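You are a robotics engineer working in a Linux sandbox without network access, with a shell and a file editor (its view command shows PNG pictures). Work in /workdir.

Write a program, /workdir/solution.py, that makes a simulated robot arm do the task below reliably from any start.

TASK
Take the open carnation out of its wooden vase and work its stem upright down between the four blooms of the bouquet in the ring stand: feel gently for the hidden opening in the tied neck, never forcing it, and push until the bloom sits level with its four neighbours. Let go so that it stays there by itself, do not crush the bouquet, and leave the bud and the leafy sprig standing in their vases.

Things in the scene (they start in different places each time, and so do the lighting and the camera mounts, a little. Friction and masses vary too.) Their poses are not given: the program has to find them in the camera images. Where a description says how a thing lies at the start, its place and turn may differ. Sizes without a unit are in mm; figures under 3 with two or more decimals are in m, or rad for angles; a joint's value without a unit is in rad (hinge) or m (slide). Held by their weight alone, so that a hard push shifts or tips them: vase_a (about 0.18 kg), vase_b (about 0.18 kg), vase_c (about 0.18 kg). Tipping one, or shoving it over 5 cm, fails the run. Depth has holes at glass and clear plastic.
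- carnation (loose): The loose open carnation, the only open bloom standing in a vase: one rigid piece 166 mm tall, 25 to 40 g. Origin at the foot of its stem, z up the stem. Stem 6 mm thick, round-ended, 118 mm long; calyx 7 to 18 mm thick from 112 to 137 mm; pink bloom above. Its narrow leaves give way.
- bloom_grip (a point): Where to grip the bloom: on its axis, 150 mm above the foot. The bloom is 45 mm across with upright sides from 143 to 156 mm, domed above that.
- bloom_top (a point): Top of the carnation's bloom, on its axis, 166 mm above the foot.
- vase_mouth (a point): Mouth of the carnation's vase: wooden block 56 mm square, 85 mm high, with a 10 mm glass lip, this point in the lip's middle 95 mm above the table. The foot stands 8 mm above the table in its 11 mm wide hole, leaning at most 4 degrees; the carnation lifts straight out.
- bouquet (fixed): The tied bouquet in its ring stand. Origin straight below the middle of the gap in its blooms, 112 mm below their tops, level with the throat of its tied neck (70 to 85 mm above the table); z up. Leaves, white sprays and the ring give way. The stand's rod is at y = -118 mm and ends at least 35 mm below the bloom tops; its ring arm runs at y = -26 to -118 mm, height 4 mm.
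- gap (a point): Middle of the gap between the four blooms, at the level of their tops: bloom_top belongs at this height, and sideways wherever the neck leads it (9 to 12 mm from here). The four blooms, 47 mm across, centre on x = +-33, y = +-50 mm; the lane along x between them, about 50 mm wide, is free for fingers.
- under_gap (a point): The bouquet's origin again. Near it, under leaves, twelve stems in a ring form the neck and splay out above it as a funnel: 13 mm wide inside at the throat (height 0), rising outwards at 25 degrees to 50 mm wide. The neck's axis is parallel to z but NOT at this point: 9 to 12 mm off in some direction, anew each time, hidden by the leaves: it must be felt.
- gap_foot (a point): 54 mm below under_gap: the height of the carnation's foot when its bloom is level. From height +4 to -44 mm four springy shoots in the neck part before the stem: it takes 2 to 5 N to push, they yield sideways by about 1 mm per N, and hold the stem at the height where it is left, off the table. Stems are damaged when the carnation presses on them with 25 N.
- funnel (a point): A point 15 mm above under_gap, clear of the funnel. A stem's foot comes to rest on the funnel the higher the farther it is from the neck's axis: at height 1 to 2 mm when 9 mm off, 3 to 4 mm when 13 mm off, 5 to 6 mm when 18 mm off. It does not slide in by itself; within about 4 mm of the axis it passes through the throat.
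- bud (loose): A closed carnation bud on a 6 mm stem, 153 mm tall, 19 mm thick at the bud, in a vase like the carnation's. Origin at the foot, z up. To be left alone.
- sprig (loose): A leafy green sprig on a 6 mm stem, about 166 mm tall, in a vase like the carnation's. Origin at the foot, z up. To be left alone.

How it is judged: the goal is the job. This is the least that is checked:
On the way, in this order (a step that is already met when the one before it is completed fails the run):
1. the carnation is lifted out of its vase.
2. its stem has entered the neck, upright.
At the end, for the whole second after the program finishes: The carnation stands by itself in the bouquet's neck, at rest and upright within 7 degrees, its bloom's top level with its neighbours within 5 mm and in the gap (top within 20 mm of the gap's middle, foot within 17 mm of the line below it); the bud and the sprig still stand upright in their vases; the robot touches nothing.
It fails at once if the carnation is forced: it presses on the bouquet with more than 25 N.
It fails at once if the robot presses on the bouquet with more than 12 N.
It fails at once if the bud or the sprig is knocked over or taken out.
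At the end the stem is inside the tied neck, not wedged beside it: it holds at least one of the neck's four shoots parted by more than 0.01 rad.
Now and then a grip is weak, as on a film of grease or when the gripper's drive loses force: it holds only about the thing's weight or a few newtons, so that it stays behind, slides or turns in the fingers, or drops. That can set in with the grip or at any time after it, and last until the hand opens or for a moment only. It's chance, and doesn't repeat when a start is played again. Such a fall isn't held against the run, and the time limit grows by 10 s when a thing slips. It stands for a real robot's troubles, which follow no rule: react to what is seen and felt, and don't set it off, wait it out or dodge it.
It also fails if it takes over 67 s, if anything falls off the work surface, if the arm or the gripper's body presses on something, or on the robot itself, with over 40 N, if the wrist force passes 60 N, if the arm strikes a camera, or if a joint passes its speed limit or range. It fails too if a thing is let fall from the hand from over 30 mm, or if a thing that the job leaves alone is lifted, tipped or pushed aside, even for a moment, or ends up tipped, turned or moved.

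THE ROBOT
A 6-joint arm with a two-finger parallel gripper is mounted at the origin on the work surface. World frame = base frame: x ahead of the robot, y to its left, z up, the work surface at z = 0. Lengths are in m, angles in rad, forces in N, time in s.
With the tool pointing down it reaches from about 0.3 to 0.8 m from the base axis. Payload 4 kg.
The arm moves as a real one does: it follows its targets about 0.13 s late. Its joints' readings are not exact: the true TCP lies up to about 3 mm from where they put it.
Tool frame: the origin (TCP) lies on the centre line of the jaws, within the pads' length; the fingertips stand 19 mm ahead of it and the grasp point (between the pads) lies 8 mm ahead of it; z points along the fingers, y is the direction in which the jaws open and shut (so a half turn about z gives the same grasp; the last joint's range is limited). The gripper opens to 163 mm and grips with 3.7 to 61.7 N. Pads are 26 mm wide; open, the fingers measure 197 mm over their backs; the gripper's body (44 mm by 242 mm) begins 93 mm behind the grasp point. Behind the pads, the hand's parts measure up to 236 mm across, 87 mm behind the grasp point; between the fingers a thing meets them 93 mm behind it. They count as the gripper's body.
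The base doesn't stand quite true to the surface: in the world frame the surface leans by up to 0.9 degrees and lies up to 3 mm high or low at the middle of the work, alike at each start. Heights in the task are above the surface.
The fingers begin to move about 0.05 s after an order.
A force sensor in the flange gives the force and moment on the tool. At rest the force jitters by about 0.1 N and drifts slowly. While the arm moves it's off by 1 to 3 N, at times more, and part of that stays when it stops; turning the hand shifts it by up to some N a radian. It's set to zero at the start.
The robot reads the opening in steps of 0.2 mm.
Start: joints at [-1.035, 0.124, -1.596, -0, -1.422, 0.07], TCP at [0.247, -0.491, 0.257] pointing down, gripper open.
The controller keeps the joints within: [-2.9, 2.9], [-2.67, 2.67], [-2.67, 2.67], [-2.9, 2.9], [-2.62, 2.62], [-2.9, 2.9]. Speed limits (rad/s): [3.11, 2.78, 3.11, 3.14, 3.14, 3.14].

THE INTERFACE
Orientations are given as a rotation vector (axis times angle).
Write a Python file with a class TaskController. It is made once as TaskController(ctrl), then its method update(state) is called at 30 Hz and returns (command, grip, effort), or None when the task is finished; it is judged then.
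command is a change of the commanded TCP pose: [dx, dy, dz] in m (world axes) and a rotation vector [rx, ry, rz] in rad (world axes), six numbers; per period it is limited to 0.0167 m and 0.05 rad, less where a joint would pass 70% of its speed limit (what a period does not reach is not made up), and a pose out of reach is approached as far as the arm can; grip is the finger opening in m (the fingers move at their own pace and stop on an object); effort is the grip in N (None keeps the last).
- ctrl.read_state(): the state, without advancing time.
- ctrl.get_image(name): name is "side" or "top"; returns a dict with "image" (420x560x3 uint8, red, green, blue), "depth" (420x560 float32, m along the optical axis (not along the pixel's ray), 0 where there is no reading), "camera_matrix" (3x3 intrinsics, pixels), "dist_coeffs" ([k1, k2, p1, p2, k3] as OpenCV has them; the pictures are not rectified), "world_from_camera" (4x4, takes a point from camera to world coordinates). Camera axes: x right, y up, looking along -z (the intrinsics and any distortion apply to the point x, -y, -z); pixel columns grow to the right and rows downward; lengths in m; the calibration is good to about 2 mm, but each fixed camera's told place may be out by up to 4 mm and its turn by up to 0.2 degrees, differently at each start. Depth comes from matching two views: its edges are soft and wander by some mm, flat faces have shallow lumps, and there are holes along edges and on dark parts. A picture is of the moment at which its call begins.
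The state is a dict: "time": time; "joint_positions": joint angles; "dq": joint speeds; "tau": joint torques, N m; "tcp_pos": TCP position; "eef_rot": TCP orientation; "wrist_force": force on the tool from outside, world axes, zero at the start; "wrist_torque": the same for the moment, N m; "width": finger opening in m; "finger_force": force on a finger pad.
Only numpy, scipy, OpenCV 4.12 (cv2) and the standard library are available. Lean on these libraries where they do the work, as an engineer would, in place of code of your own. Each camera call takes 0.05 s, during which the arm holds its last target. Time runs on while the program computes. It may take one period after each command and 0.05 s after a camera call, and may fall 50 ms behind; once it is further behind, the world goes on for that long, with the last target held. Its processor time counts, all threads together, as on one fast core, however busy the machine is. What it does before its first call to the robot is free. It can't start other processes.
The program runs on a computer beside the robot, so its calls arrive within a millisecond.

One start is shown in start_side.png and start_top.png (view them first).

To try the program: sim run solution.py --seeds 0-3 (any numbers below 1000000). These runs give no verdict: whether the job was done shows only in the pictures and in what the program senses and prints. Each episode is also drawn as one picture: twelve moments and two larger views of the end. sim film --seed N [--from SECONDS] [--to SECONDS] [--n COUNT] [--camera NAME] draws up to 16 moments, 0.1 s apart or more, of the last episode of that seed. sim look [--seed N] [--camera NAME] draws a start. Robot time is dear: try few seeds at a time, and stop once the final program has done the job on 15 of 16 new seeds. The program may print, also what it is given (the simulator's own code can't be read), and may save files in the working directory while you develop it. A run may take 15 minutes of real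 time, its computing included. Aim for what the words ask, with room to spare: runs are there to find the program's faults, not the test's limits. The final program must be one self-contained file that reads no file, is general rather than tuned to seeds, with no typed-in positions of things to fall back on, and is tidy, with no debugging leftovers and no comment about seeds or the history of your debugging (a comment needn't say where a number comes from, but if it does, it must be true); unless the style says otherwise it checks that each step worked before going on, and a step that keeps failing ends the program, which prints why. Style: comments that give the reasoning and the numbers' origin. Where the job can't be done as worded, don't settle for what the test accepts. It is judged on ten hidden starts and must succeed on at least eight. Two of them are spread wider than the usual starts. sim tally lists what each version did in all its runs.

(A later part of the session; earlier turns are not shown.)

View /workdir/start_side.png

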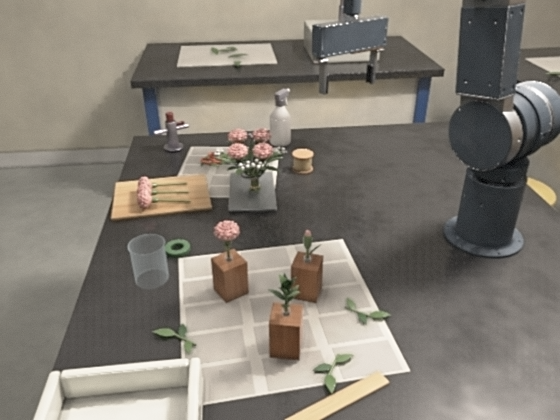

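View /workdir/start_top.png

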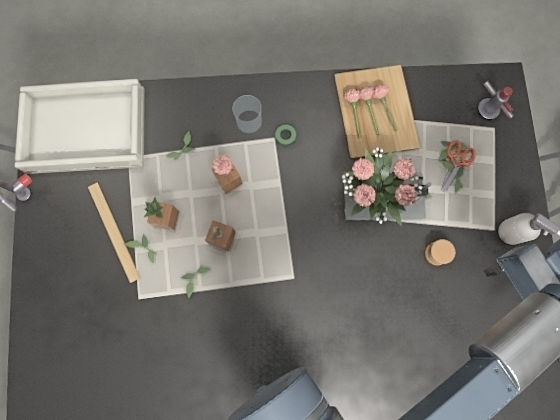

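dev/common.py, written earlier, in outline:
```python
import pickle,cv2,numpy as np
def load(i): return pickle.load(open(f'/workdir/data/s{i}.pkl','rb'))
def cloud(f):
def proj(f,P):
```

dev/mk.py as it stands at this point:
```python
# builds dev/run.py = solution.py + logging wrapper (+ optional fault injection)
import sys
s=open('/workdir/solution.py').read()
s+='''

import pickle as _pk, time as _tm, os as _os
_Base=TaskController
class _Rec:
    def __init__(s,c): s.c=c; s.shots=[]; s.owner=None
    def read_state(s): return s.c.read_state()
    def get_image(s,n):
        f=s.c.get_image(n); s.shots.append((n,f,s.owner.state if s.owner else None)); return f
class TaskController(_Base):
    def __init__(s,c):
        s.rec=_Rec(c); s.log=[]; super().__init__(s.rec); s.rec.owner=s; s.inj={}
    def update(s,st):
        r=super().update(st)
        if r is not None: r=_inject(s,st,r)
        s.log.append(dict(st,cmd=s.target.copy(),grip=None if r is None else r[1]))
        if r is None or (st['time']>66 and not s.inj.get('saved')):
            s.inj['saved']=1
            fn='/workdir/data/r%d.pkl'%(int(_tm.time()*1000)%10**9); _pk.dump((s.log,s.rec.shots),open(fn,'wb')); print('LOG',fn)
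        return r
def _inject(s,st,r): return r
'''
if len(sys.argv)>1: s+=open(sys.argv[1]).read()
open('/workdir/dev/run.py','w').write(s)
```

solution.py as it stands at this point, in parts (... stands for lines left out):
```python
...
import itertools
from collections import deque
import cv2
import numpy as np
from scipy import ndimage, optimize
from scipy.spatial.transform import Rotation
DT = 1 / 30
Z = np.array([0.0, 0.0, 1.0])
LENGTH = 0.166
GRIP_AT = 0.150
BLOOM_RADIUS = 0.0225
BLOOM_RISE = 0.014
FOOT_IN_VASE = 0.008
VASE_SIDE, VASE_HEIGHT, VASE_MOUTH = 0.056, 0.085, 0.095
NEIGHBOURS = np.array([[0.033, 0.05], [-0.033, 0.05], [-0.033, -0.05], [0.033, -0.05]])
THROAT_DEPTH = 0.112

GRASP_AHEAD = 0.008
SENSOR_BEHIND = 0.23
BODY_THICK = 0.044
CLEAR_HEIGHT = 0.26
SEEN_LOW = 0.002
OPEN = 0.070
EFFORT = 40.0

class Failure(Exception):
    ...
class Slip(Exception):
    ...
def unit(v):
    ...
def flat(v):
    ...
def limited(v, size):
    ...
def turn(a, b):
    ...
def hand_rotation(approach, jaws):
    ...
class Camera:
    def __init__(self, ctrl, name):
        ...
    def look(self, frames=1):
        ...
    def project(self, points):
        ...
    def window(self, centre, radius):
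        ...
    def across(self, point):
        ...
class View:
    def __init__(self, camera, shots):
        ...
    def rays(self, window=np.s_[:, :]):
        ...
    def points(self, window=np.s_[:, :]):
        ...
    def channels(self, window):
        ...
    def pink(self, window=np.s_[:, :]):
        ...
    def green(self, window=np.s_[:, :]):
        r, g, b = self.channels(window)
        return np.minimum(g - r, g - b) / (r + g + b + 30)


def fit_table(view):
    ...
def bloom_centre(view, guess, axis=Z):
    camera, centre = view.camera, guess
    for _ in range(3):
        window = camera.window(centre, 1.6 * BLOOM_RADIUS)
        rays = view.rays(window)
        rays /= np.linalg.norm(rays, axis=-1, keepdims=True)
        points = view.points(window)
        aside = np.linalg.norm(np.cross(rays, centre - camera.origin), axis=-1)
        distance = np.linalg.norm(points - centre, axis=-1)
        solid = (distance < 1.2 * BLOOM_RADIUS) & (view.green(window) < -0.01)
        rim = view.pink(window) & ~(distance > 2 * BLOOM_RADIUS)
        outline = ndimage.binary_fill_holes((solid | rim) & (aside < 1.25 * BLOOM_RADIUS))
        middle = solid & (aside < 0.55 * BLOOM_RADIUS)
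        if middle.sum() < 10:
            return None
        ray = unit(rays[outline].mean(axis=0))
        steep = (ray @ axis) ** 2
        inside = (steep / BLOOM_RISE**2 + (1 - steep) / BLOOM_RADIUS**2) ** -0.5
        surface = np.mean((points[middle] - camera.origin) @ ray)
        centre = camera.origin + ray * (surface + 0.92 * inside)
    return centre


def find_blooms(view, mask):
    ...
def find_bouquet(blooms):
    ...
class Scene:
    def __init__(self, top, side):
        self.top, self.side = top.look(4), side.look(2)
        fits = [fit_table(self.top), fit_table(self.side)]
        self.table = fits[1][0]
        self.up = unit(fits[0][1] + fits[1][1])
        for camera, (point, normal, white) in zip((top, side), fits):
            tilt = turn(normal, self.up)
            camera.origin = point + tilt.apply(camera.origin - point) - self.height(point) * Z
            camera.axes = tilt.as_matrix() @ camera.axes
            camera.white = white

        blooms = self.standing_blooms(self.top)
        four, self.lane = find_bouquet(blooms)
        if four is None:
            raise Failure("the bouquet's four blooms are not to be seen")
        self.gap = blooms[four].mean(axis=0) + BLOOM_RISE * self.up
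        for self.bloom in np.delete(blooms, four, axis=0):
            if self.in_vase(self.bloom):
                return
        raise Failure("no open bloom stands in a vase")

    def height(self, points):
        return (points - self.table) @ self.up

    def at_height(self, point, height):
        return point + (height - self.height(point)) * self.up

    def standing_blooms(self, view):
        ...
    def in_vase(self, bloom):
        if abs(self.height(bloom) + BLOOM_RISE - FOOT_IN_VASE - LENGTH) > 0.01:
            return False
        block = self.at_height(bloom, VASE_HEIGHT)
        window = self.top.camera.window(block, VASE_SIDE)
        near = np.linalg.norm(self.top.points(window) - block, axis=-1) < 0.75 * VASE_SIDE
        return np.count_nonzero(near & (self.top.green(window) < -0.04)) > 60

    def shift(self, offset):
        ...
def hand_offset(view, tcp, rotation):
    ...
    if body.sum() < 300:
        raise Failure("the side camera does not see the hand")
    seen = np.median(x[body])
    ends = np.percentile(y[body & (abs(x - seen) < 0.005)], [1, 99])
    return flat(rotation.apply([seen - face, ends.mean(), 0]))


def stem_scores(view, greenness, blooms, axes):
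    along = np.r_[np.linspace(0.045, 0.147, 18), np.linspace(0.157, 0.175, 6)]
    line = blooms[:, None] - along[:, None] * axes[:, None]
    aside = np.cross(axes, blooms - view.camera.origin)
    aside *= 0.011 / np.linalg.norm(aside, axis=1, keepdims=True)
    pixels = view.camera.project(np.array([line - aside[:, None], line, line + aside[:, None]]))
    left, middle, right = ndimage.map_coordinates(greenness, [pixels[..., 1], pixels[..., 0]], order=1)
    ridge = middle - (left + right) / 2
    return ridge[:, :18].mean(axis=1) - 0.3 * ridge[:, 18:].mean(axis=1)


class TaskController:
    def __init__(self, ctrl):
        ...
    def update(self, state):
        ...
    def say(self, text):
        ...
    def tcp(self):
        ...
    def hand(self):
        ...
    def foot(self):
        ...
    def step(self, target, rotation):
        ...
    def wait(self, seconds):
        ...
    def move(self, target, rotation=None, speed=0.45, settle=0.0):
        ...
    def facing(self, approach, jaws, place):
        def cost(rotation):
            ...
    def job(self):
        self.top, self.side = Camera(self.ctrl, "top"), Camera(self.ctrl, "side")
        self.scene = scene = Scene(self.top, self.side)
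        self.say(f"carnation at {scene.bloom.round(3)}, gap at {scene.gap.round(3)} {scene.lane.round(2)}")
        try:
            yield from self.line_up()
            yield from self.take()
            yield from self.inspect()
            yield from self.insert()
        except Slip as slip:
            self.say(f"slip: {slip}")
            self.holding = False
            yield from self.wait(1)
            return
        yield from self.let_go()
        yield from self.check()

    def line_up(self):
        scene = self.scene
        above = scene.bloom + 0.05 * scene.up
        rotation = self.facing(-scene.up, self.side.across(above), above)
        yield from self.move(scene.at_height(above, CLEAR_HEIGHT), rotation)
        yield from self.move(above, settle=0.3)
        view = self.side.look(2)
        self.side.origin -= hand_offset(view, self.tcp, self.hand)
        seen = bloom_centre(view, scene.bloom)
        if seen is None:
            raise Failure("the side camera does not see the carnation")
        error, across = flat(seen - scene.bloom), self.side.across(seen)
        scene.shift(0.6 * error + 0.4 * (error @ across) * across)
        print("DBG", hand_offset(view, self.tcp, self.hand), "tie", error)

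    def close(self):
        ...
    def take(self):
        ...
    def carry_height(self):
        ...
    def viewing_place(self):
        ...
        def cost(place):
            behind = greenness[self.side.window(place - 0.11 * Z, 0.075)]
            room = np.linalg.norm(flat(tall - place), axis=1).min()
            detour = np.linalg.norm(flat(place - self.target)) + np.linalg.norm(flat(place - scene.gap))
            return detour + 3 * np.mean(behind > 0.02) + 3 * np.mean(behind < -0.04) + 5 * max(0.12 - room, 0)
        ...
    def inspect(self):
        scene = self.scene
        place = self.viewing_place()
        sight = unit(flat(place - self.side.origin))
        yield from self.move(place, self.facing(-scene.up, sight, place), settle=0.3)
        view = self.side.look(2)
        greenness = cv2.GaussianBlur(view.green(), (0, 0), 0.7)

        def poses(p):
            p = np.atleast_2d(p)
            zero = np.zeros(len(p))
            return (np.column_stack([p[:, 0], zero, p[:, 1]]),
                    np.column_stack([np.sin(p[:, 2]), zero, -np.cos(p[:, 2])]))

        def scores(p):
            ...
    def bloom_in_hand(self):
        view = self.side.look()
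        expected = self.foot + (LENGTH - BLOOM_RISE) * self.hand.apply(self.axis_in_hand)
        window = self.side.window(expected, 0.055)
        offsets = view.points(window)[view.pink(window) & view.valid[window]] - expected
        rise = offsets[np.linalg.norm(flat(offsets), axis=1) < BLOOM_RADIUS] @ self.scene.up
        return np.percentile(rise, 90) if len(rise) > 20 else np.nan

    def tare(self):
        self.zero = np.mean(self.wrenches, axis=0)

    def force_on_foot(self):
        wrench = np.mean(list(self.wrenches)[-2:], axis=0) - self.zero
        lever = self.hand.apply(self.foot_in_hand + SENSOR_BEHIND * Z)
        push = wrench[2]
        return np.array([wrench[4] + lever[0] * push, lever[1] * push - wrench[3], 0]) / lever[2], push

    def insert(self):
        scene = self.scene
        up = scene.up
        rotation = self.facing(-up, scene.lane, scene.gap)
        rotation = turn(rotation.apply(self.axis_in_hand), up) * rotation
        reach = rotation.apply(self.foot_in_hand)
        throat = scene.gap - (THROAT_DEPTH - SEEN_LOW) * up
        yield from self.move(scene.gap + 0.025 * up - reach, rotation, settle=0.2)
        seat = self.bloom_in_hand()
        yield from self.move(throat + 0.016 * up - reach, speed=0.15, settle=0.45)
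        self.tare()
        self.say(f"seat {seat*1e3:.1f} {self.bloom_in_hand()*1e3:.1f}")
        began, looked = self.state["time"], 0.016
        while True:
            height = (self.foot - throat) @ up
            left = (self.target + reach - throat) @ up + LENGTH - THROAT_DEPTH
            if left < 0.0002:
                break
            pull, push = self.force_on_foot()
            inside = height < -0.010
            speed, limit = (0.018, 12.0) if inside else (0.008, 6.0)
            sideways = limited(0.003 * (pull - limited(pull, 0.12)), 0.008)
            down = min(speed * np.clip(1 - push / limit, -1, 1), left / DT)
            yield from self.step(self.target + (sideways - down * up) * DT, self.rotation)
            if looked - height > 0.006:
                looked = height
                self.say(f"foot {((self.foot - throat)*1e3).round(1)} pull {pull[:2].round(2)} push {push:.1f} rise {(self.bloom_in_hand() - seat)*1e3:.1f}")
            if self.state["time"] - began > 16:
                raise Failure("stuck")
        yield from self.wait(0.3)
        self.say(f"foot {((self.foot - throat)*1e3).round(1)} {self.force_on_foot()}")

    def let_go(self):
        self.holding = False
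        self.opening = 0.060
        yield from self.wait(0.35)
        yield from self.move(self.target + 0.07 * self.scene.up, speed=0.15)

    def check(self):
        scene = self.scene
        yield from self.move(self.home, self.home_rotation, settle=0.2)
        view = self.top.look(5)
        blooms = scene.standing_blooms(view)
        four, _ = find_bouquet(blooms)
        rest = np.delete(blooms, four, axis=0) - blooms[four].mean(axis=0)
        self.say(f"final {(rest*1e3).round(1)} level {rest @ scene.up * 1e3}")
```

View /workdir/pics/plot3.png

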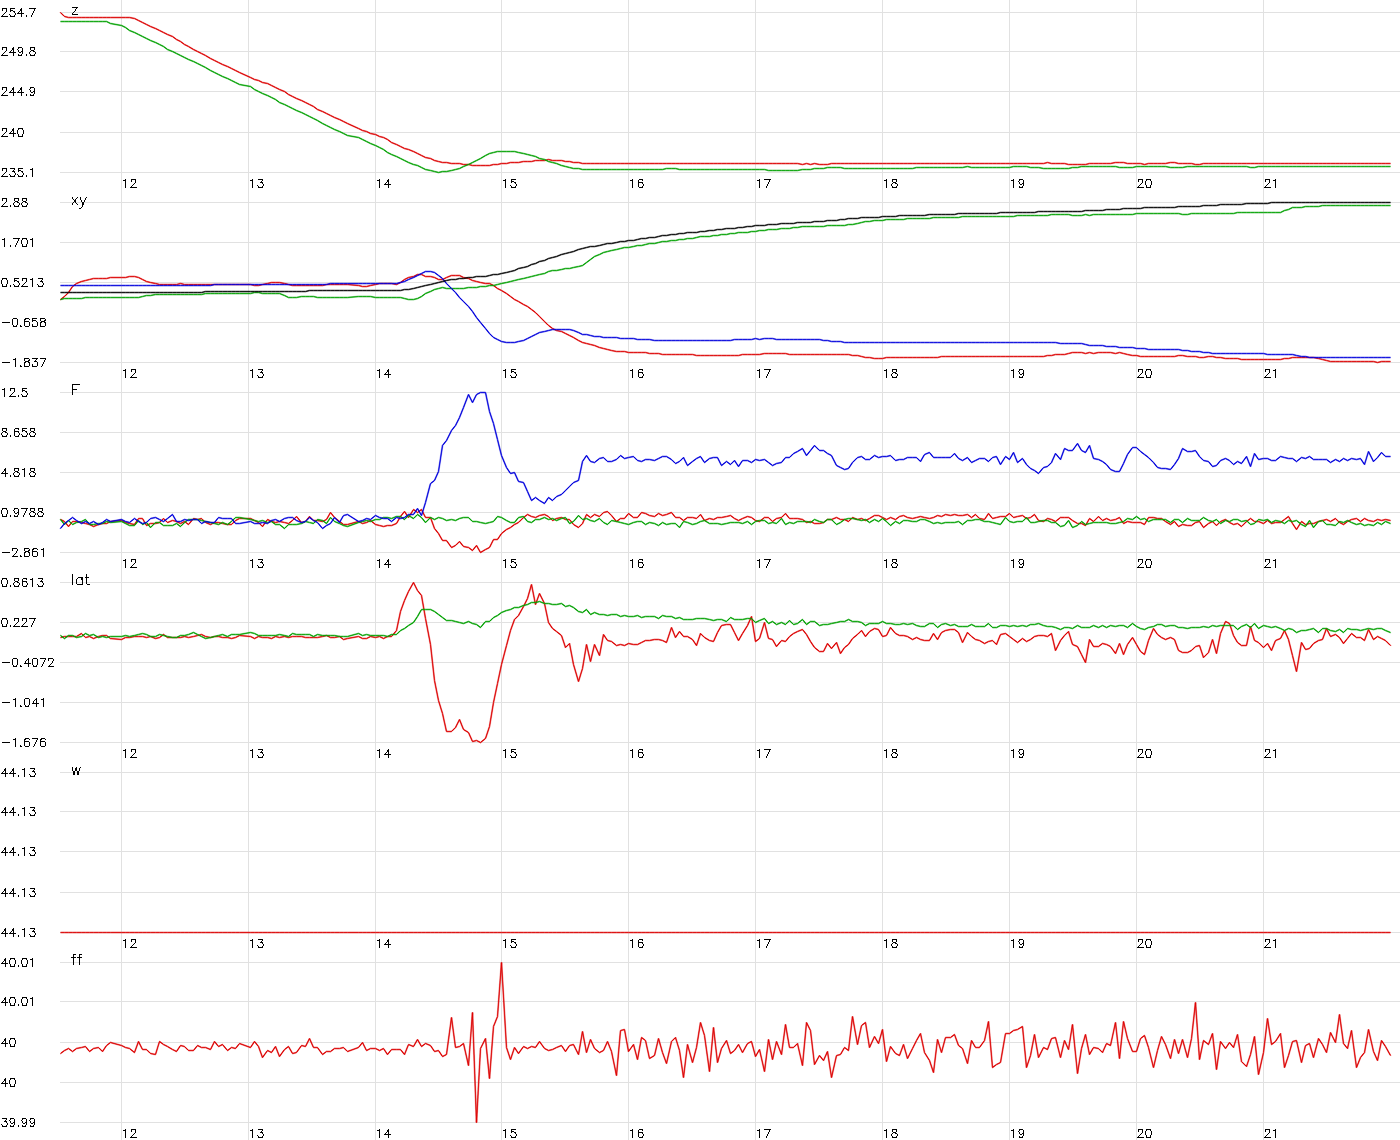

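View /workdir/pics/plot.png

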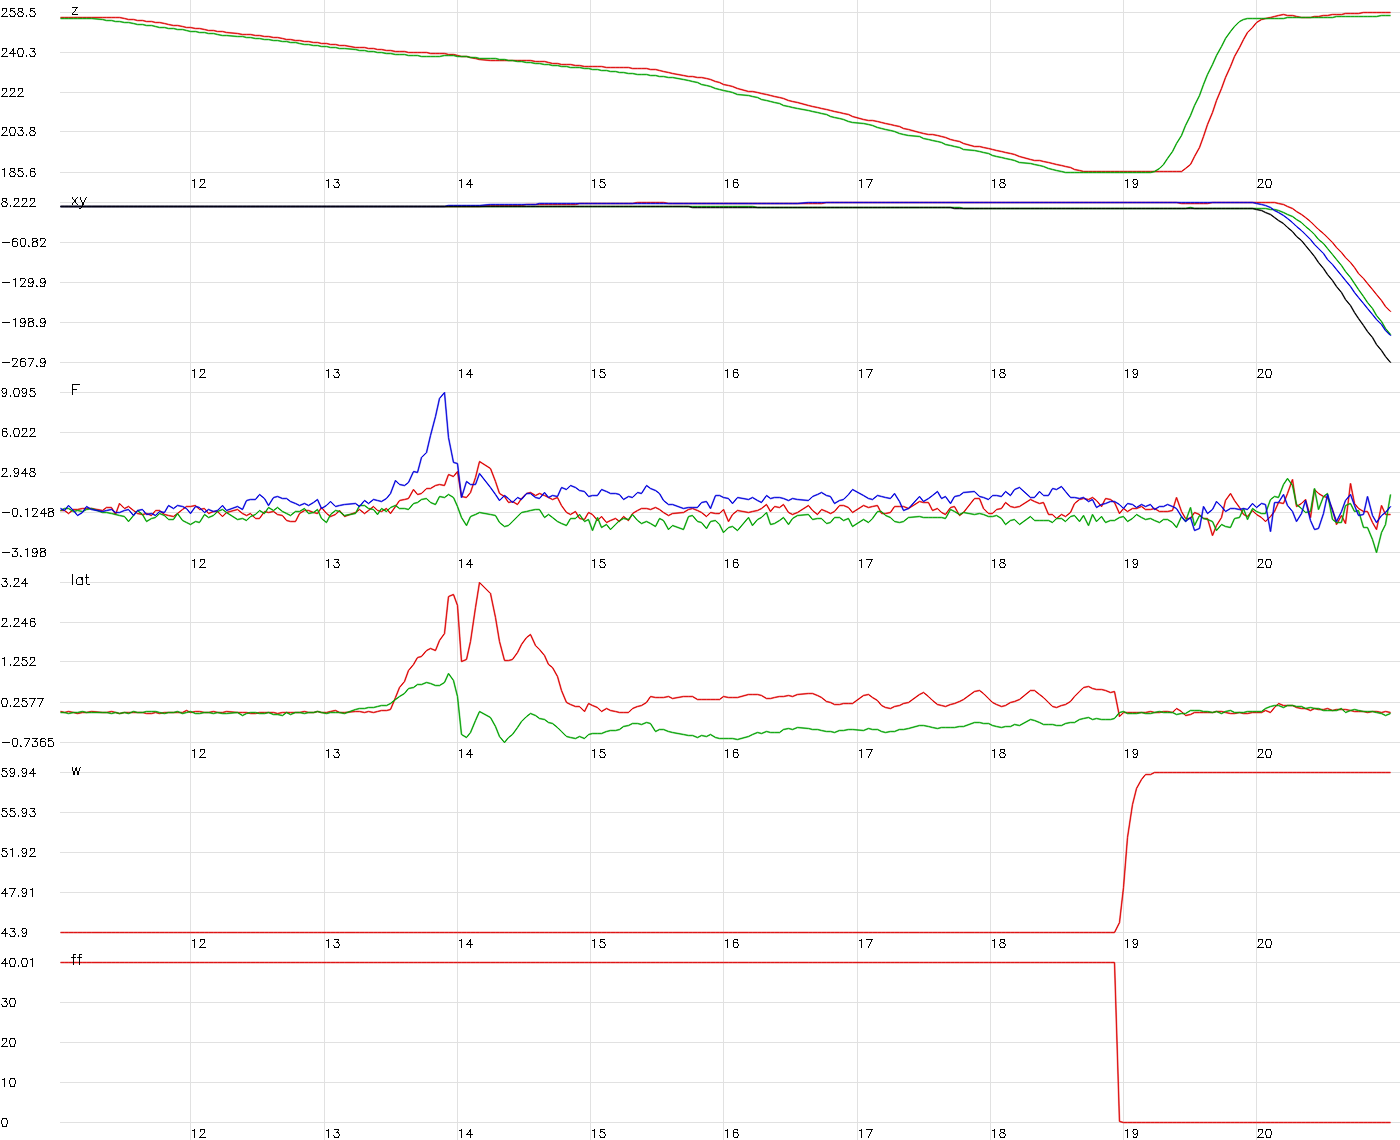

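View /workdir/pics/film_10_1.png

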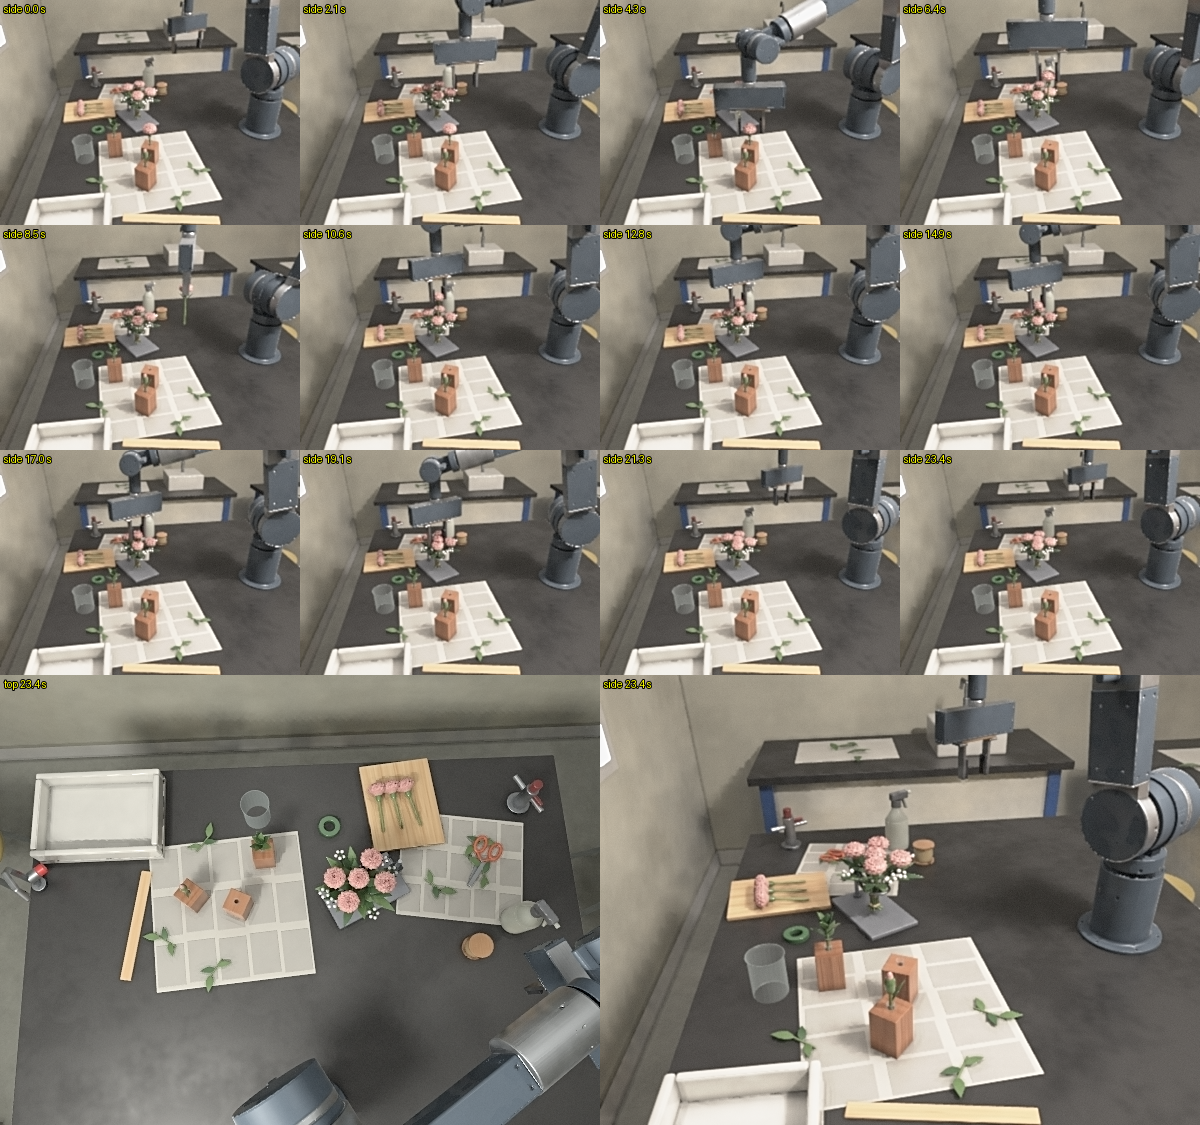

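```bash
cd /workdir; cat > dev/end.py <<'E'
# dev check: crops of inspection view / last side view / last top view
import sys; sys.path[:0]=['/workdir/dev','/workdir']
from common import *
from scipy.spatial.transform import Rotation as Rot
import solution as S
rows=[]
def crop(f,P,hw,hh,k):
    u,v=proj(f,P)[0].astype(int); im=cv2.copyMakeBorder(f['image'],150,150,150,150,0)[v+150-hh:v+150+hh,u+150-hw:u+150+hw,::-1]
    return cv2.resize(im,None,fx=k,fy=k,interpolation=cv2.INTER_CUBIC)
for fn in sys.argv[1:]:
    log,shots=pickle.load(open(fn,'rb')); side=[(f,st) for n,f,st in shots if n=='side']; top=[f for n,f,st in shots if n=='top']
    f,st=side[-1]; c=st['tcp_pos']
    t=[crop(side[i][0],side[i][1]['tcp_pos']-[0,0,.06],45,64,4) for i in (3,5,7,8)]+[crop(f,c-[0,0,.07],45,64,4),crop(top[-1],c,45,64,4)]
    rows.append(np.hstack(t))
cv2.imwrite('/workdir/pics/z.png',np.vstack(rows))
E
python3 dev/end.py data/r216778124.pkl data/r216780233.pkl data/r216787187.pkl
```

View /workdir/pics/z.png

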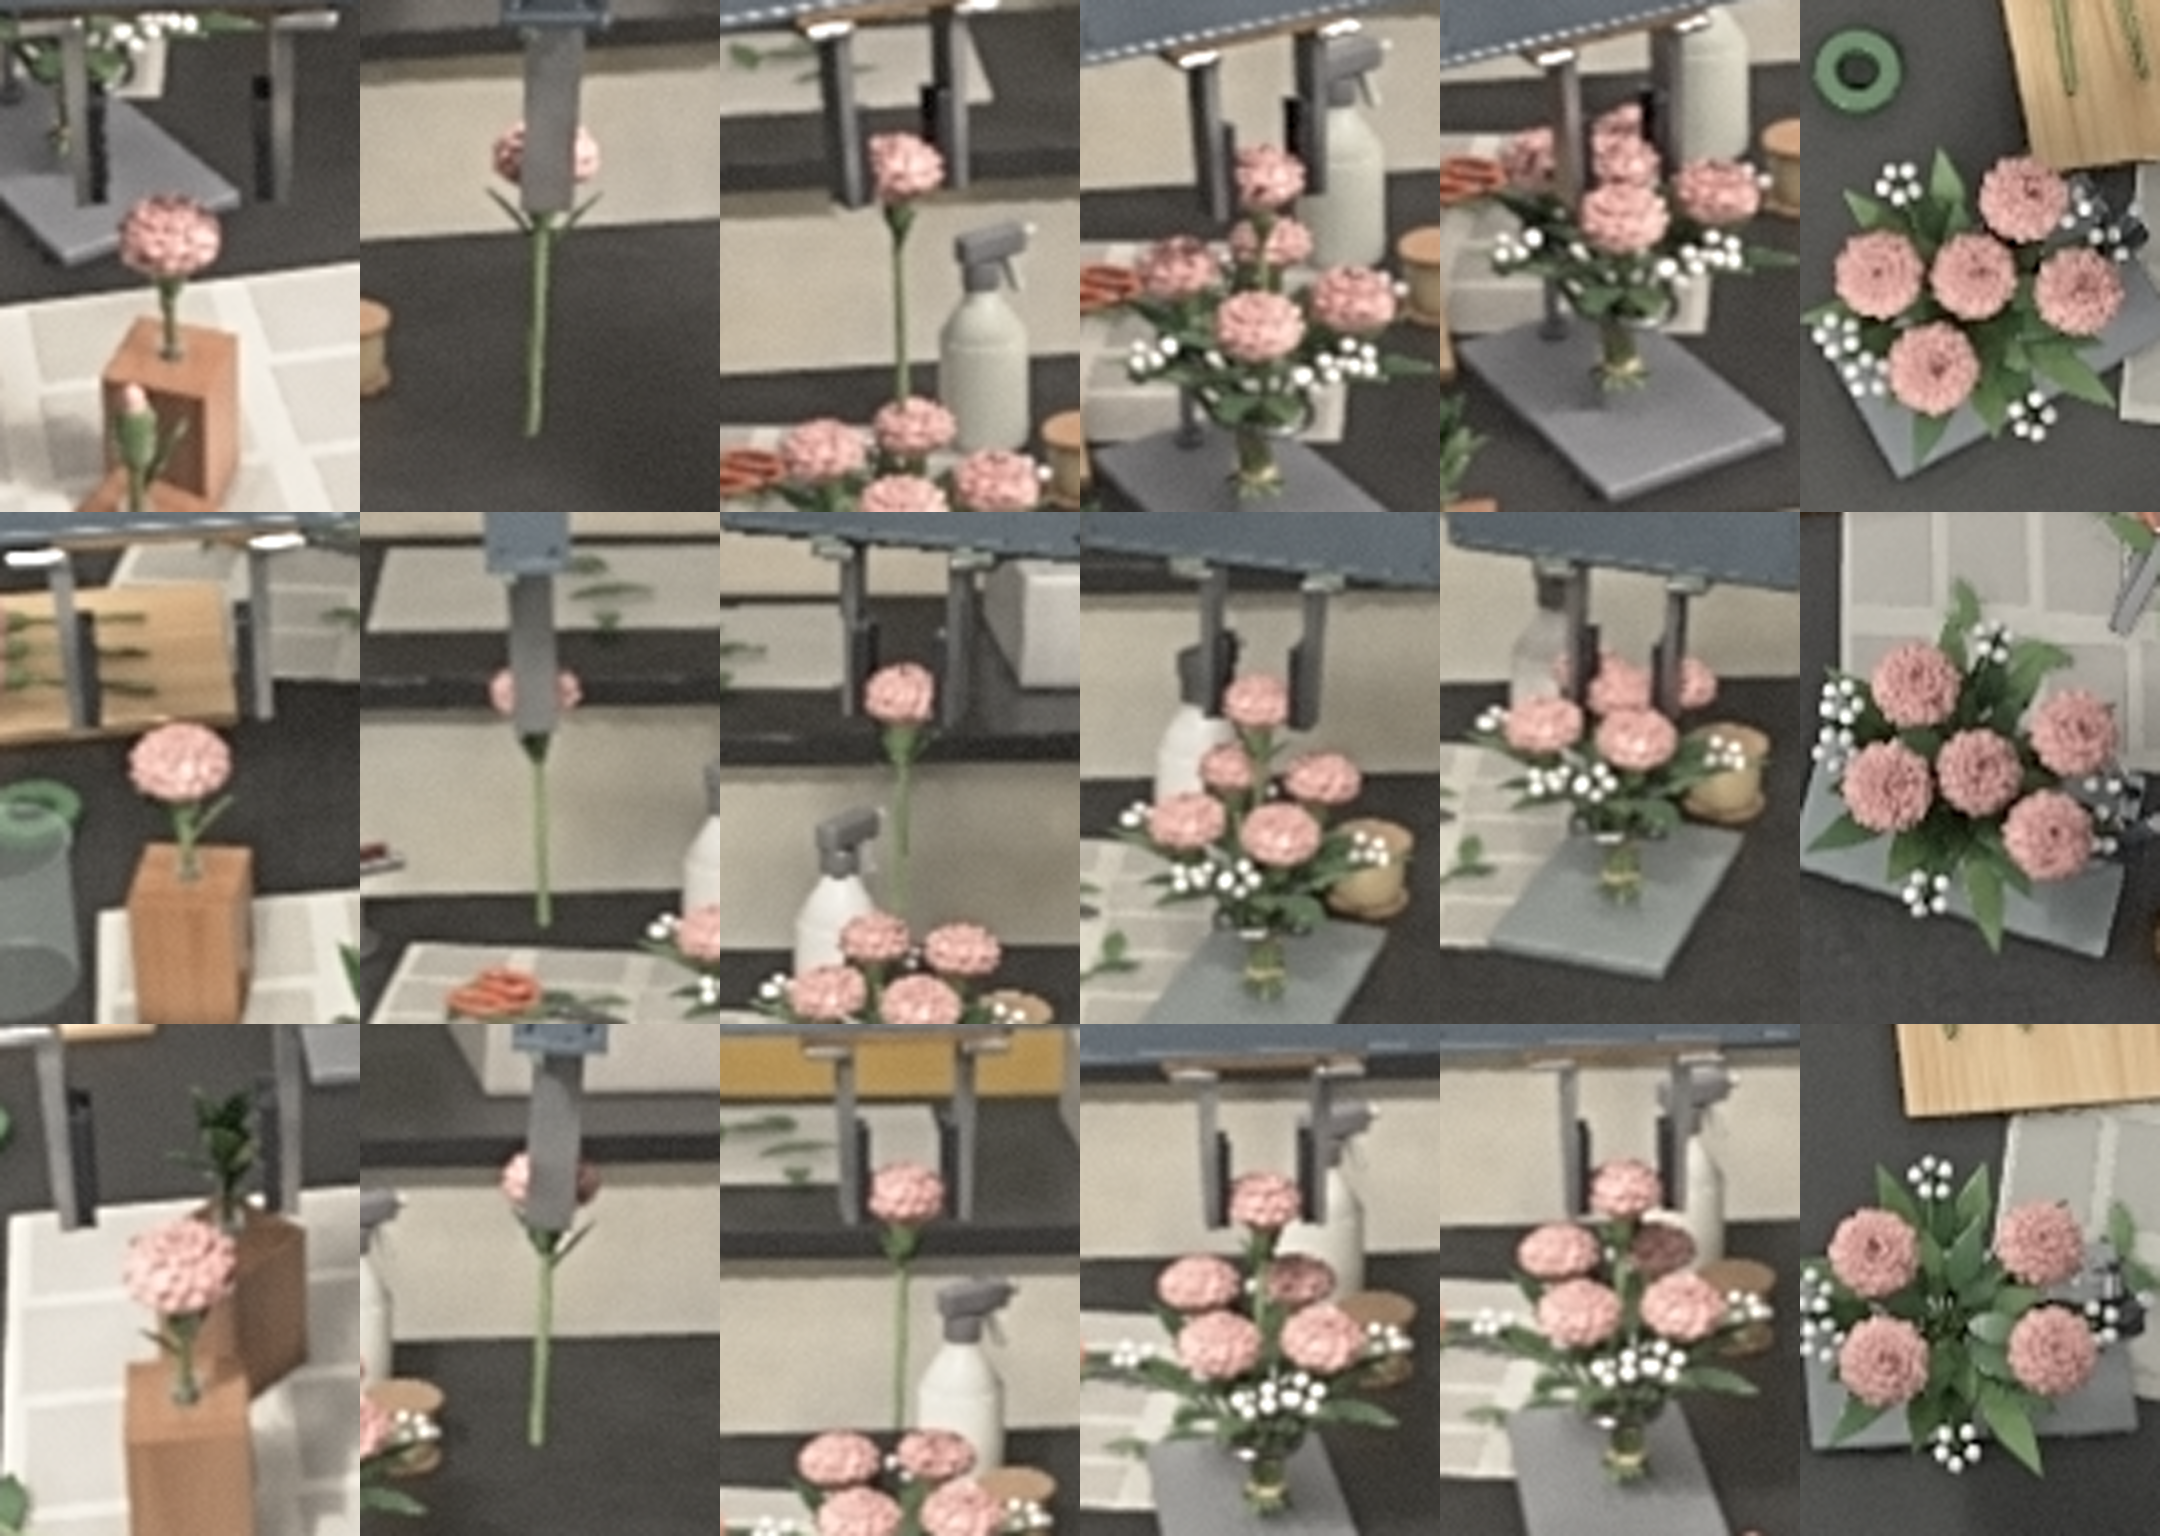

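```bash
cd /workdir; python3 - <<'E'
s=open('solution.py').read()
s=s.replace("return np.minimum(g - r, g - b) / (r + g + b + 30)","return (g - 0.7 * r - 0.3 * b) / (r + g + b + 30)")
s=s.replace("(view.green(window) < -0.01)","(view.green(window) < -0.005)").replace("self.top.green(window) < -0.04","self.top.green(window) < -0.03")
a=s.index('def stem_scores'); b=s.index('class TaskController')
s=s[:a]+'''def stem_contrast(camera, greenness, blooms, axes, along):
    line = blooms[:, None] - along[:, None] * axes[:, None]
    aside = np.cross(axes, blooms - camera.origin)[:, None]
    aside *= 0.011 / np.linalg.norm(aside, axis=-1, keepdims=True)
    pixels = camera.project(np.array([line - aside, line, line + aside]))
    left, middle, right = ndimage.map_coordinates(greenness, [pixels[..., 1], pixels[..., 0]], order=1)
    return middle - (left + right) / 2


def likeliest_neck(rests):
    steps = np.arange(-0.02, 0.0201, 0.0005)
    spots = np.array(np.meshgrid(steps, steps)).reshape(2, -1).T
    cost = ((np.linalg.norm(spots, axis=1) - 0.0105) / 0.003) ** 2
    misfits = []
    for foot, pull in rests:
        towards = spots - foot[:2]
        distance = np.linalg.norm(towards, axis=1) + 1e-9
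        misfits.append(foot[2] - (0.0015 + 0.45 * (distance - 0.009)))
        cost += 20 * (distance < 0.004) - 5 * (towards @ limited(pull[:2] / 0.3, 1)) / distance
    misfits = np.array(misfits)
    shared = misfits.sum(axis=0) / (len(rests) + (0.0008 / 0.0025) ** 2)
    cost += (((misfits - shared) / 0.0008) ** 2).sum(axis=0) + (shared / 0.0025) ** 2
    return np.r_[spots[cost.argmin()], 0]


'''+s[b:]
a=s.index('        def poses(p):'); b=s.index('    def tare(self)')
s=s[:a]+'''        def pose(offset, lean):
            zero = np.zeros_like(lean)
            return (np.stack([offset, zero, zero + SEAT], axis=-1),
                    np.stack([np.sin(lean), zero, -np.cos(lean)], axis=-1))

        def contrast(offset, lean, along):
            blooms, axes = pose(offset, lean)
            return stem_contrast(self.side, greenness, self.tcp + self.hand.apply(blooms), self.hand.apply(axes), along)
        offset = lean = 0.0
        for offset_span, lean_span in ((0.014, 0.45), (0.005, 0.06), (0.0015, 0.015)):
            offsets, leans = np.reshape(np.meshgrid(offset + offset_span * np.linspace(-1, 1, 9), lean + lean_span * np.linspace(-1, 1, 31)), (2, -1))
            scores = contrast(offsets, leans, np.linspace(0.045, 0.14, 24)).mean(axis=1)
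            offset, lean = offsets[scores.argmax()], leans[scores.argmax()]
        along = np.arange(0.06, 0.2, 0.0005)
        profile = contrast(np.array([offset]), np.array([lean]), along)[0]
        length = along[np.cumsum(profile - scores.max() / 2).argmax()]
        self.say(f"place {place.round(3)} in hand: x {offset*1e3:.1f} slid {(length - LENGTH + BLOOM_RISE)*1e3:.1f} lean {np.degrees(lean):.1f} score {scores.max():.3f}")
        if scores.max() < 0.012:
            raise Slip("no stem seen")
        if abs(length - (LENGTH - BLOOM_RISE)) < 0.006:
            length = LENGTH - BLOOM_RISE
        bloom, axis = pose(offset, lean)
        self.foot_in_hand, self.axis_in_hand = bloom - length * axis, axis

    def bloom_rise(self):
        expected = self.foot + (LENGTH - BLOOM_RISE) * self.hand.apply(self.axis_in_hand)
        seen = bloom_centre(self.side.look(), expected)
        if seen is None:
            return np.nan
        sight = expected - self.side.origin
        ray = seen - self.side.origin
        seen = self.side.origin + ray * (flat(sight) @ sight) / (flat(sight) @ ray)
        return (seen - expected) @ self.scene.up

'''+s[b:]
a=s.index('    def insert(self)'); b=s.index('    def let_go')
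s=s[:a]+'''    def foot_from_throat(self):
        return self.scene.upright.inv().apply(self.foot - self.scene.throat)

    def place_foot(self, place, **how):
        scene = self.scene
        yield from self.move(scene.throat + scene.upright.apply(place) - self.rotation.apply(self.foot_in_hand), **how)

    def press(self, goal, speed, limit, watch=False):
        up = self.scene.up
        jaws = self.rotation.apply([0, 1, 0])
        heights, pulls, looked = deque(maxlen=15), [np.zeros(3)], np.inf
        while True:
            height = self.foot_from_throat()[2]
            left = height + (self.target - self.tcp) @ up - goal
            if left < 1e-4:
                return None
            pull, push = self.force_on_foot()
            heights.append(height)
            if push > 0.4 * limit:
                pulls.append(pull)
            if len(pulls) > 15 and heights[0] - height < 0.0005 and push > 0.4 * limit:
                return np.mean(pulls, axis=0)
            pull = pull - limited(pull, 0.08)
            sideways = limited(0.010 * pull - 0.007 * (pull @ jaws) * jaws, 0.008)
            down = min(max(speed, height - 0.004) * np.clip(1 - push / limit, -1, 1), left / DT)
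            yield from self.step(self.target + (sideways - down * up) * DT, self.rotation)
            if watch and looked - height > 0.004:
                looked = height
                self.say(f"foot {(self.foot_from_throat()*1e3).round(1)} pull {pull[:2].round(2)} push {push:.1f} rise {self.bloom_rise()*1e3:.1f}")

    def insert(self):
        scene = self.scene
        up = scene.up
        rotation = self.facing(-up, scene.lane, scene.gap)
        rotation = turn(rotation.apply(self.axis_in_hand), up) * rotation
        yield from self.move(scene.gap + 0.025 * up - rotation.apply(self.foot_in_hand), rotation, settle=0.2)
        self.say(f"rise {self.bloom_rise()*1e3:.1f}")
        yield from self.place_foot(0.02 * Z, speed=0.15, settle=0.45)
        self.tare()
        rests = []
        while True:
            pull = yield from self.press(-0.010, 0.005, 5.5, watch=True)
            if pull is None:
                break
            rest = self.foot_from_throat()
            rests.append((rest, pull))
            if len(rests) > 8:
                raise Failure("stuck")
            neck = likeliest_neck(rests)
            self.say(f"rest {(rest*1e3).round(1)} pull {pull.round(2)} -> {(neck*1e3).round(1)}")
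            yield from self.place_foot(rest + 0.004 * Z, settle=0.15)
            yield from self.place_foot(neck + (rest[2] + 0.004) * Z, settle=0.1)
        blocked = yield from self.press(THROAT_DEPTH - LENGTH, 0.018, 10)
        yield from self.wait(0.3)
        self.say(f"end {blocked} foot {(self.foot_from_throat()*1e3).round(1)} {self.force_on_foot()}")

'''+s[b:]
s=s.replace('''    def height(self, points):''','''    @property
    def throat(self):
        return self.gap - (THROAT_DEPTH - SEEN_LOW) * self.up

    def height(self, points):''')
s=s.replace("        for camera, (point, normal, white)","        self.upright = turn(Z, self.up)\n        for camera, (point, normal, white)")
s=s.replace("SENSOR_BEHIND =","SEAT = GRASP_AHEAD + GRIP_AT - LENGTH + BLOOM_RISE\nSENSOR_BEHIND =")
s=s.replace('''        print("DBG", hand_offset(view, self.tcp, self.hand), "tie", error)\n''','')
s=s.replace("np.mean(behind > 0.02) + 3 * np.mean(behind < -0.04)","np.mean(abs(behind) > 0.025)")
s=s.replace('''            self.say(f"slip: {slip}")''','''            self.say(f"slip: {slip} {self.tcp.round(3)}")''')
s=s.replace('''            yield from self.wait(1)\n            return''','''            yield from self.wait(1)\n            yield from self.move(self.home, self.home_rotation, settle=0.2)\n            self.top.look(3), self.side.look(3)\n            return''')
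s=s.replace('''        self.say(f"final {(rest*1e3).round(1)} level {rest @ scene.up * 1e3}")''','''        self.say(f"final {(rest*1e3).round(1)} level {rest @ scene.up * 1e3}")
        self.side.look(2)''')
open('solution.py','w').write(s)
E
python3 dev/mk.py; sim run dev/run.py --seeds 3-10
```

```text
seed 3: ran (26.62 s)
  peaks (forces smoothed over 0.04 s; joint_speed as a share of its limit): {'wrist_N': 5.26, 'joint_speed': 0.58}
  printed:
      0.0 s  carnation at [0.633 0.274 0.162], gap at [ 0.509 -0.209  0.19 ] [-1.   -0.08  0.  ]
      5.3 s  gripped 0.0441
      8.5 s  place [ 0.378 -0.038  0.373] in hand: x -1.4 slid 1.0 lean 1.2 score 0.026
     10.2 s  rise 2.1
     11.9 s  foot [ 0.3 -0.2 20.5] pull [0. 0.] push 0.1 rise 1.4
     12.4 s  foot [ 0.  -0.1 15.6] pull [0. 0.] push 0.3 rise 0.7
     12.8 s  foot [-0.  -0.3 11.7] pull [0. 0.] push 0.2 rise 1.6
     13.4 s  foot [-0.  -0.3  7.8] pull [0. 0.] push 0.1 rise -0.1
     14.3 s  foot [ 0.  -0.1  3.8] pull [0. 0.] push 0.1 rise 0.9
     15.2 s  foot [ 0.3 -0.2 -0.3] pull [ 0.36 -0.15] push 0.9 rise 0.8
     16.3 s  rest [ 0.3 -3.3 -3.4] pull [-0.81 -0.32  0.  ] -> [-5.  -6.5  0. ]
     16.9 s  foot [-2.6 -7.4  2.5] pull [0. 0.] push -0.3 rise -0.3
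     17.7 s  foot [-5.3 -6.7 -2.3] pull [0. 0.] push 0.2 rise 1.1
     18.6 s  foot [-5.  -6.8 -6.3] pull [ 0.   -0.04] push 0.4 rise -1.1
     22.4 s  end None foot [ -7.7  -8.8 -53.9] (array([ 0.004278  , -0.01287644, -0.        ]), np.float64(0.7602777260573604))
     25.0 s  final [[-12.1 -11.9   3.4]] level [3.50200636]
    LOG /workdir/data/r217120056.pkl
seed 4: ran (25.73 s)
  peaks (forces smoothed over 0.04 s; joint_speed as a share of its limit): {'wrist_N': 4.32, 'joint_speed': 0.52}
  printed:
      0.0 s  carnation at [0.635 0.128 0.16 ], gap at [ 0.527 -0.067  0.193] [-0.91  0.41  0.  ]
      4.9 s  gripped 0.0441
      8.1 s  place [0.378 0.038 0.377] in hand: x 0.9 slid 1.0 lean 0.3 score 0.020
      9.9 s  rise -2.7
     11.6 s  foot [ 0.3 -0.  20.5] pull [0. 0.] push 0.1 rise -3.7
     12.0 s  foot [ 0.  -0.  15.5] pull [0. 0.] push 0.1 rise -5.1
     12.4 s  foot [ 0.1 -0.  11.5] pull [0. 0.] push 0.4 rise -5.0
     13.1 s  foot [ 0.1 -0.   7.6] pull [0. 0.] push -0.1 rise -6.4
     14.0 s  foot [0.1 0.1 3.5] pull [0. 0.] push 0.1 rise -5.7
     14.9 s  foot [ 0.2  0.3 -0.5] pull [-0.03 -0.17] push 1.1 rise -6.2
     16.0 s  foot [-2.1 -4.7 -4.6] pull [-0.48 -0.16] push 0.2 rise -6.3
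     17.3 s  foot [-2.6 -6.7 -8.6] pull [ 0.08 -0.38] push 0.9 rise -6.6
     20.4 s  end None foot [ -3.5 -10.  -53.9] (array([-0.13017263, -0.01341363, -0.        ]), np.float64(0.14961338159210905))
     24.1 s  final [[ -8.2 -12.3   2.1]] level [2.24997926]
    LOG /workdir/data/r217124015.pkl
seed 5: ran (29.98 s)
  peaks (forces smoothed over 0.04 s; joint_speed as a share of its limit): {'wrist_N': 11.47, 'joint_speed': 0.5}
  printed:
      0.0 s  carnation at [0.621 0.228 0.16 ], gap at [ 0.48  -0.068  0.186] [ 0.98 -0.21  0.  ]
      5.2 s  gripped 0.0441
      8.3 s  place [0.35  0.148 0.37 ] in hand: x -1.4 slid 0.5 lean -0.2 score 0.033
     10.2 s  rise 0.1
     11.9 s  foot [ 0.3 -0.4 20.5] pull [0. 0.] push -0.1 rise -0.1
     12.4 s  foot [-0.  -0.2 15.4] pull [0. 0.] push 0.1 rise -0.1
     12.8 s  foot [ 0.  -0.2 11.5] pull [0. 0.] push 0.2 rise 0.0
     13.5 s  foot [ 0.  -0.2  7.6] pull [ 0.   -0.03] push -0.2 rise -0.6
     14.4 s  foot [ 0.  -0.2  3.4] pull [0. 0.] push -0.4 rise -1.3
     15.1 s  rest [ 0.6 -0.3  2.4] pull [ 0.02 -0.09  0.  ] -> [  3.5 -10.    0. ]
     15.8 s  foot [ 3.7 -8.7  6.2] pull [-0.   -0.02] push -1.3 rise -2.6
     16.9 s  foot [  3.7 -10.    2. ] pull [0. 0.] push 0.5 rise -1.1
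     18.3 s  rest [ 0.2 -6.4 -1.1] pull [-1.65  0.67  0.  ] -> [-4.  -8.5  0. ]
     18.9 s  foot [-0.9 -6.8  5.3] pull [0. 0.] push -0.4 rise -0.7
     19.6 s  foot [-4.3 -8.4  0.7] pull [ 0.09 -0.03] push -0.1 rise -1.2
     20.6 s  foot [-5.6 -8.6 -3.5] pull [-2.97  1.05] push 6.8 rise -0.5
     22.1 s  foot [-6.8 -4.1 -7.3] pull [-0.08  0.07] push 1.2 rise -3.3
     25.5 s  end None foot [ -9.4  -1.9 -53.8] (array([-0.1562968 ,  0.10363413, -0.        ]), np.float64(-0.08549233273497323))
     28.3 s  final [[-13.3  -4.6   2.2]] level [2.29721995]
    LOG /workdir/data/r217134547.pkl
seed 6: ran (31.3 s, 0.08 s of it while the program computed)
  peaks (forces smoothed over 0.04 s; joint_speed as a share of its limit): {'wrist_N': 13.48, 'joint_speed': 0.52}
  printed:
      0.0 s  carnation at [0.537 0.19  0.158], gap at [ 0.551 -0.196  0.188] [ 0.99 -0.12  0.  ]
      4.9 s  gripped 0.0439
      8.3 s  place [0.41  0.    0.371] in hand: x -2.6 slid -1.5 lean 0.3 score 0.021
     10.2 s  rise 1.6
     11.9 s  foot [ 0.3 -0.2 20.5] pull [0. 0.] push 0.2 rise 1.2
     12.4 s  foot [ 0.  -0.1 15.6] pull [0. 0.] push 0.4 rise 0.4
     12.8 s  foot [ 0.  -0.2 11.8] pull [0. 0.] push -0.2 rise -0.2
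     13.4 s  foot [ 0.  -0.1  7.8] pull [0. 0.] push -0.2 rise -4.0
     14.6 s  foot [ 0.2 -0.4  4. ] pull [-0.44  0.05] push 7.9 rise -7.2
     14.8 s  rest [ 0.1 -0.4  3.9] pull [-0.43  0.06  0.  ] -> [-11.    1.5   0. ]
     15.4 s  foot [-10.8   2.8   8.8] pull [-0.02  0.01] push -0.1 rise -1.8
     16.4 s  foot [-10.8   1.1   4.3] pull [ 0.1  -0.03] push 0.9 rise -2.2
     17.5 s  rest [-7.4 -1.3  1.7] pull [ 2.16 -0.51  0.  ] -> [-6.5 -5.5  0. ]
     18.0 s  foot [-6.1 -5.7  7.3] pull [0. 0.] push -0.4 rise -2.3
     18.9 s  foot [-6.5 -5.8  2.4] pull [0. 0.] push 0.1 rise -4.7
     20.2 s  rest [-2.9 -7.2 -1. ] pull [ 1.89 -0.47  0.  ] -> [ -1.5 -11.    0. ]
     20.7 s  foot [ -1.  -10.8   4.7] pull [0. 0.] push -0.2 rise 0.1
     21.6 s  foot [ -1.5 -11.2  -0.2] pull [0.11 0.27] push 0.4 rise -3.2
     22.5 s  foot [ 0.1 -8.6 -4.3] pull [ 1.4  -0.14] push 1.1 rise -4.0
     23.6 s  foot [ 2.7 -9.3 -8.3] pull [ 0.04 -0.  ] push 1.5 rise -5.8
     26.9 s  end None foot [  3.6  -9.  -53.9] (array([ 0.09587977, -0.04312209, -0.        ]), np.float64(0.8013626663035317))
     29.6 s  final [[ -0.4 -12.3   0.9]] level [0.95689057]
    LOG /workdir/data/r217147217.pkl
seed 7: ran (25.87 s)
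  peaks (forces smoothed over 0.04 s; joint_speed as a share of its limit): {'wrist_N': 1.71, 'joint_speed': 0.53}
  printed:
      0.0 s  carnation at [0.471 0.206 0.163], gap at [ 0.564 -0.053  0.184] [ 0.96 -0.28  0.  ]
      4.9 s  gripped 0.0441
      8.2 s  place [0.373 0.076 0.367] in hand: x -0.6 slid 0.5 lean 0.5 score 0.029
     10.2 s  rise -3.3
     11.9 s  foot [ 0.3  0.1 20.5] pull [0. 0.] push 0.1 rise -1.7
     12.3 s  foot [ 0.   0.1 15.5] pull [0. 0.] push -0.1 rise -3.2
     12.8 s  foot [ 0.1  0.1 11.5] pull [-0.  0.] push 0.2 rise -3.9
     13.4 s  foot [0.1 0.1 7.6] pull [0. 0.] push 0.3 rise -3.9
     14.3 s  foot [-0.2  0.1  3.6] pull [-0.46  0.16] push 1.2 rise -5.2
     15.3 s  foot [-0.4  2.6 -0.4] pull [-0.29  0.4 ] push 0.2 rise -4.6
     16.2 s  foot [-0.6  5.9 -4.6] pull [-0.24  0.43] push 0.7 rise -5.1
     17.2 s  foot [-0.2  8.4 -8.7] pull [-0.08  0.15] push 1.1 rise -4.5
     20.4 s  end None foot [ -0.2   9.3 -53.9] (array([-0.05793291,  0.09206733, -0.        ]), np.float64(0.17712220267146858))
     24.2 s  final [[-4.5 17.4  0.3]] level [0.23738352]
    LOG /workdir/data/r217288571.pkl
seed 8: ran (24.87 s)
  peaks (forces smoothed over 0.04 s; joint_speed as a share of its limit): {'wrist_N': 19.12, 'joint_speed': 0.51}
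  printed:
      0.0 s  carnation at [0.582 0.146 0.164], gap at [ 0.484 -0.148  0.19 ] [0.96 0.29 0.  ]
      4.9 s  gripped 0.0439
      8.4 s  place [0.65  0.    0.374] in hand: x -2.3 slid -17.0 lean -0.2 score 0.013
     10.1 s  rise nan
     11.8 s  foot [ 0.1 -0.1 20.4] pull [-0.1   0.01] push 0.2 rise -20.7
     12.4 s  foot [ 2.4  0.7 15.6] pull [4.79 0.47] push 9.1 rise -22.7
     13.1 s  foot [ 3.4 -1.5 11.7] pull [ 1.27 -1.33] push -0.6 rise -22.7
     13.8 s  foot [ 5.9 -6.8  7.9] pull [ 0.42 -0.48] push -0.4 rise nan
     14.9 s  foot [  8.5 -10.7   3.9] pull [-0.35 -0.  ] push -1.7 rise -21.4
     15.5 s  foot [  6.7 -10.5  -0.3] pull [0. 0.] push -0.2 rise nan
     16.4 s  foot [  6.8 -10.5  -4.4] pull [0.13 0.05] push -0.3 rise -20.3
     17.3 s  foot [  7.2 -10.6  -8.5] pull [0.36 0.18] push 0.1 rise nan
     20.6 s  end [-1.45880927 -0.50790361  0.        ] foot [  8.8  -8.1 -49. ] (array([ 1.12474281,  0.26926292, -0.        ]), np.float64(5.3333082335911675))
     23.2 s  final [[  9.4 -13.1  -9.5]] level [-9.47710993]
    LOG /workdir/data/r217298595.pkl
seed 9: ran (24.27 s)
  peaks (forces smoothed over 0.04 s; joint_speed as a share of its limit): {'wrist_N': 8.21, 'joint_speed': 0.51}
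  printed:
      0.0 s  carnation at [0.539 0.033 0.155], gap at [ 0.589 -0.201  0.186] [0.97 0.26 0.  ]
      4.5 s  gripped 0.0439
      7.8 s  place [ 0.402 -0.081  0.37 ] in hand: x 3.1 slid 0.5 lean 0.3 score 0.023
      9.3 s  rise -3.4
     11.0 s  foot [ 0.3 -0.2 20.4] pull [0. 0.] push 0.1 rise -3.9
     11.4 s  foot [ 0.1 -0.2 15.7] pull [0. 0.] push -0.1 rise -5.2
     11.8 s  foot [ 0.1 -0.2 11.8] pull [0. 0.] push -0.5 rise -7.5
     12.5 s  foot [ 0.  -0.2  7.8] pull [0. 0.] push 0.1 rise -6.2
     13.3 s  foot [ 0.  -0.2  3.7] pull [-0.01  0.03] push -0.0 rise -6.3
     14.3 s  foot [-2.8 -0.1 -0.9] pull [-4.24 -1.1 ] push 4.2 rise -6.8
     15.9 s  foot [-5.1 -0.6 -4.6] pull [-0.19 -0.06] push 1.6 rise -6.2
     16.9 s  foot [-6.  -1.1 -8.9] pull [-0.31 -0.06] push 0.1 rise -7.4
     19.9 s  end None foot [ -8.1  -1.6 -53.8] (array([-0.13141075, -0.0487971 , -0.        ]), np.float64(0.023053026362607365))
     22.6 s  final [[-12.4   3.7  -2.5]] level [-2.53114357]
    LOG /workdir/data/r217299525.pkl
seed 10: ran (25.93 s)
  peaks (forces smoothed over 0.04 s; joint_speed as a share of its limit): {'wrist_N': 1.54, 'joint_speed': 0.6}
  printed:
      0.0 s  carnation at [0.478 0.256 0.158], gap at [ 0.502 -0.272  0.187] [-0.94  0.34  0.  ]
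      5.1 s  gripped 0.0439
      8.5 s  place [0.38  0.    0.372] in hand: x 3.1 slid 0.0 lean 0.5 score 0.026
     10.3 s  rise -5.9
     12.1 s  foot [ 0.3 -0.  20.5] pull [0. 0.] push -0.0 rise -4.6
     12.5 s  foot [ 0.1  0.1 15.6] pull [0. 0.] push 0.3 rise -5.8
     12.9 s  foot [ 0.1  0.1 11.7] pull [0. 0.] push 0.6 rise -7.0
     13.6 s  foot [0.1 0.1 7.7] pull [0. 0.] push 0.1 rise -5.0
     14.5 s  foot [0.4 1.2 3.7] pull [0.07 0.34] push 0.1 rise -6.8
     15.4 s  foot [ 1.   3.7 -0.5] pull [-0.34  0.39] push 0.9 rise -7.1
     16.3 s  foot [ 0.5  4.9 -4.5] pull [-0.32  0.21] push 1.2 rise -7.1
     17.5 s  foot [-0.3  5.8 -8.5] pull [-0.07  0.  ] push 0.5 rise -7.5
     20.5 s  end None foot [ -1.9   5.9 -53.9] (array([-0.15762059,  0.05688593, -0.        ]), np.float64(0.6060304442554271))
     24.3 s  final [[-0.8  8.5 -4.3]] level [-4.37168233]
    LOG /workdir/data/r217328731.pkl
seed 3 drawn, picture: /workdir/pics/film_18_3.png
seed 4 drawn, picture: /workdir/pics/film_18_4.png
seed 5 drawn, picture: /workdir/pics/film_18_5.png
seed 6 drawn, picture: /workdir/pics/film_18_6.png
seed 7 drawn, picture: /workdir/pics/film_18_7.png
seed 8 drawn, picture: /workdir/pics/film_18_8.png
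seed 9 drawn, picture: /workdir/pics/film_18_9.png
seed 10 drawn, picture: /workdir/pics/film_18_10.png
8 run
```

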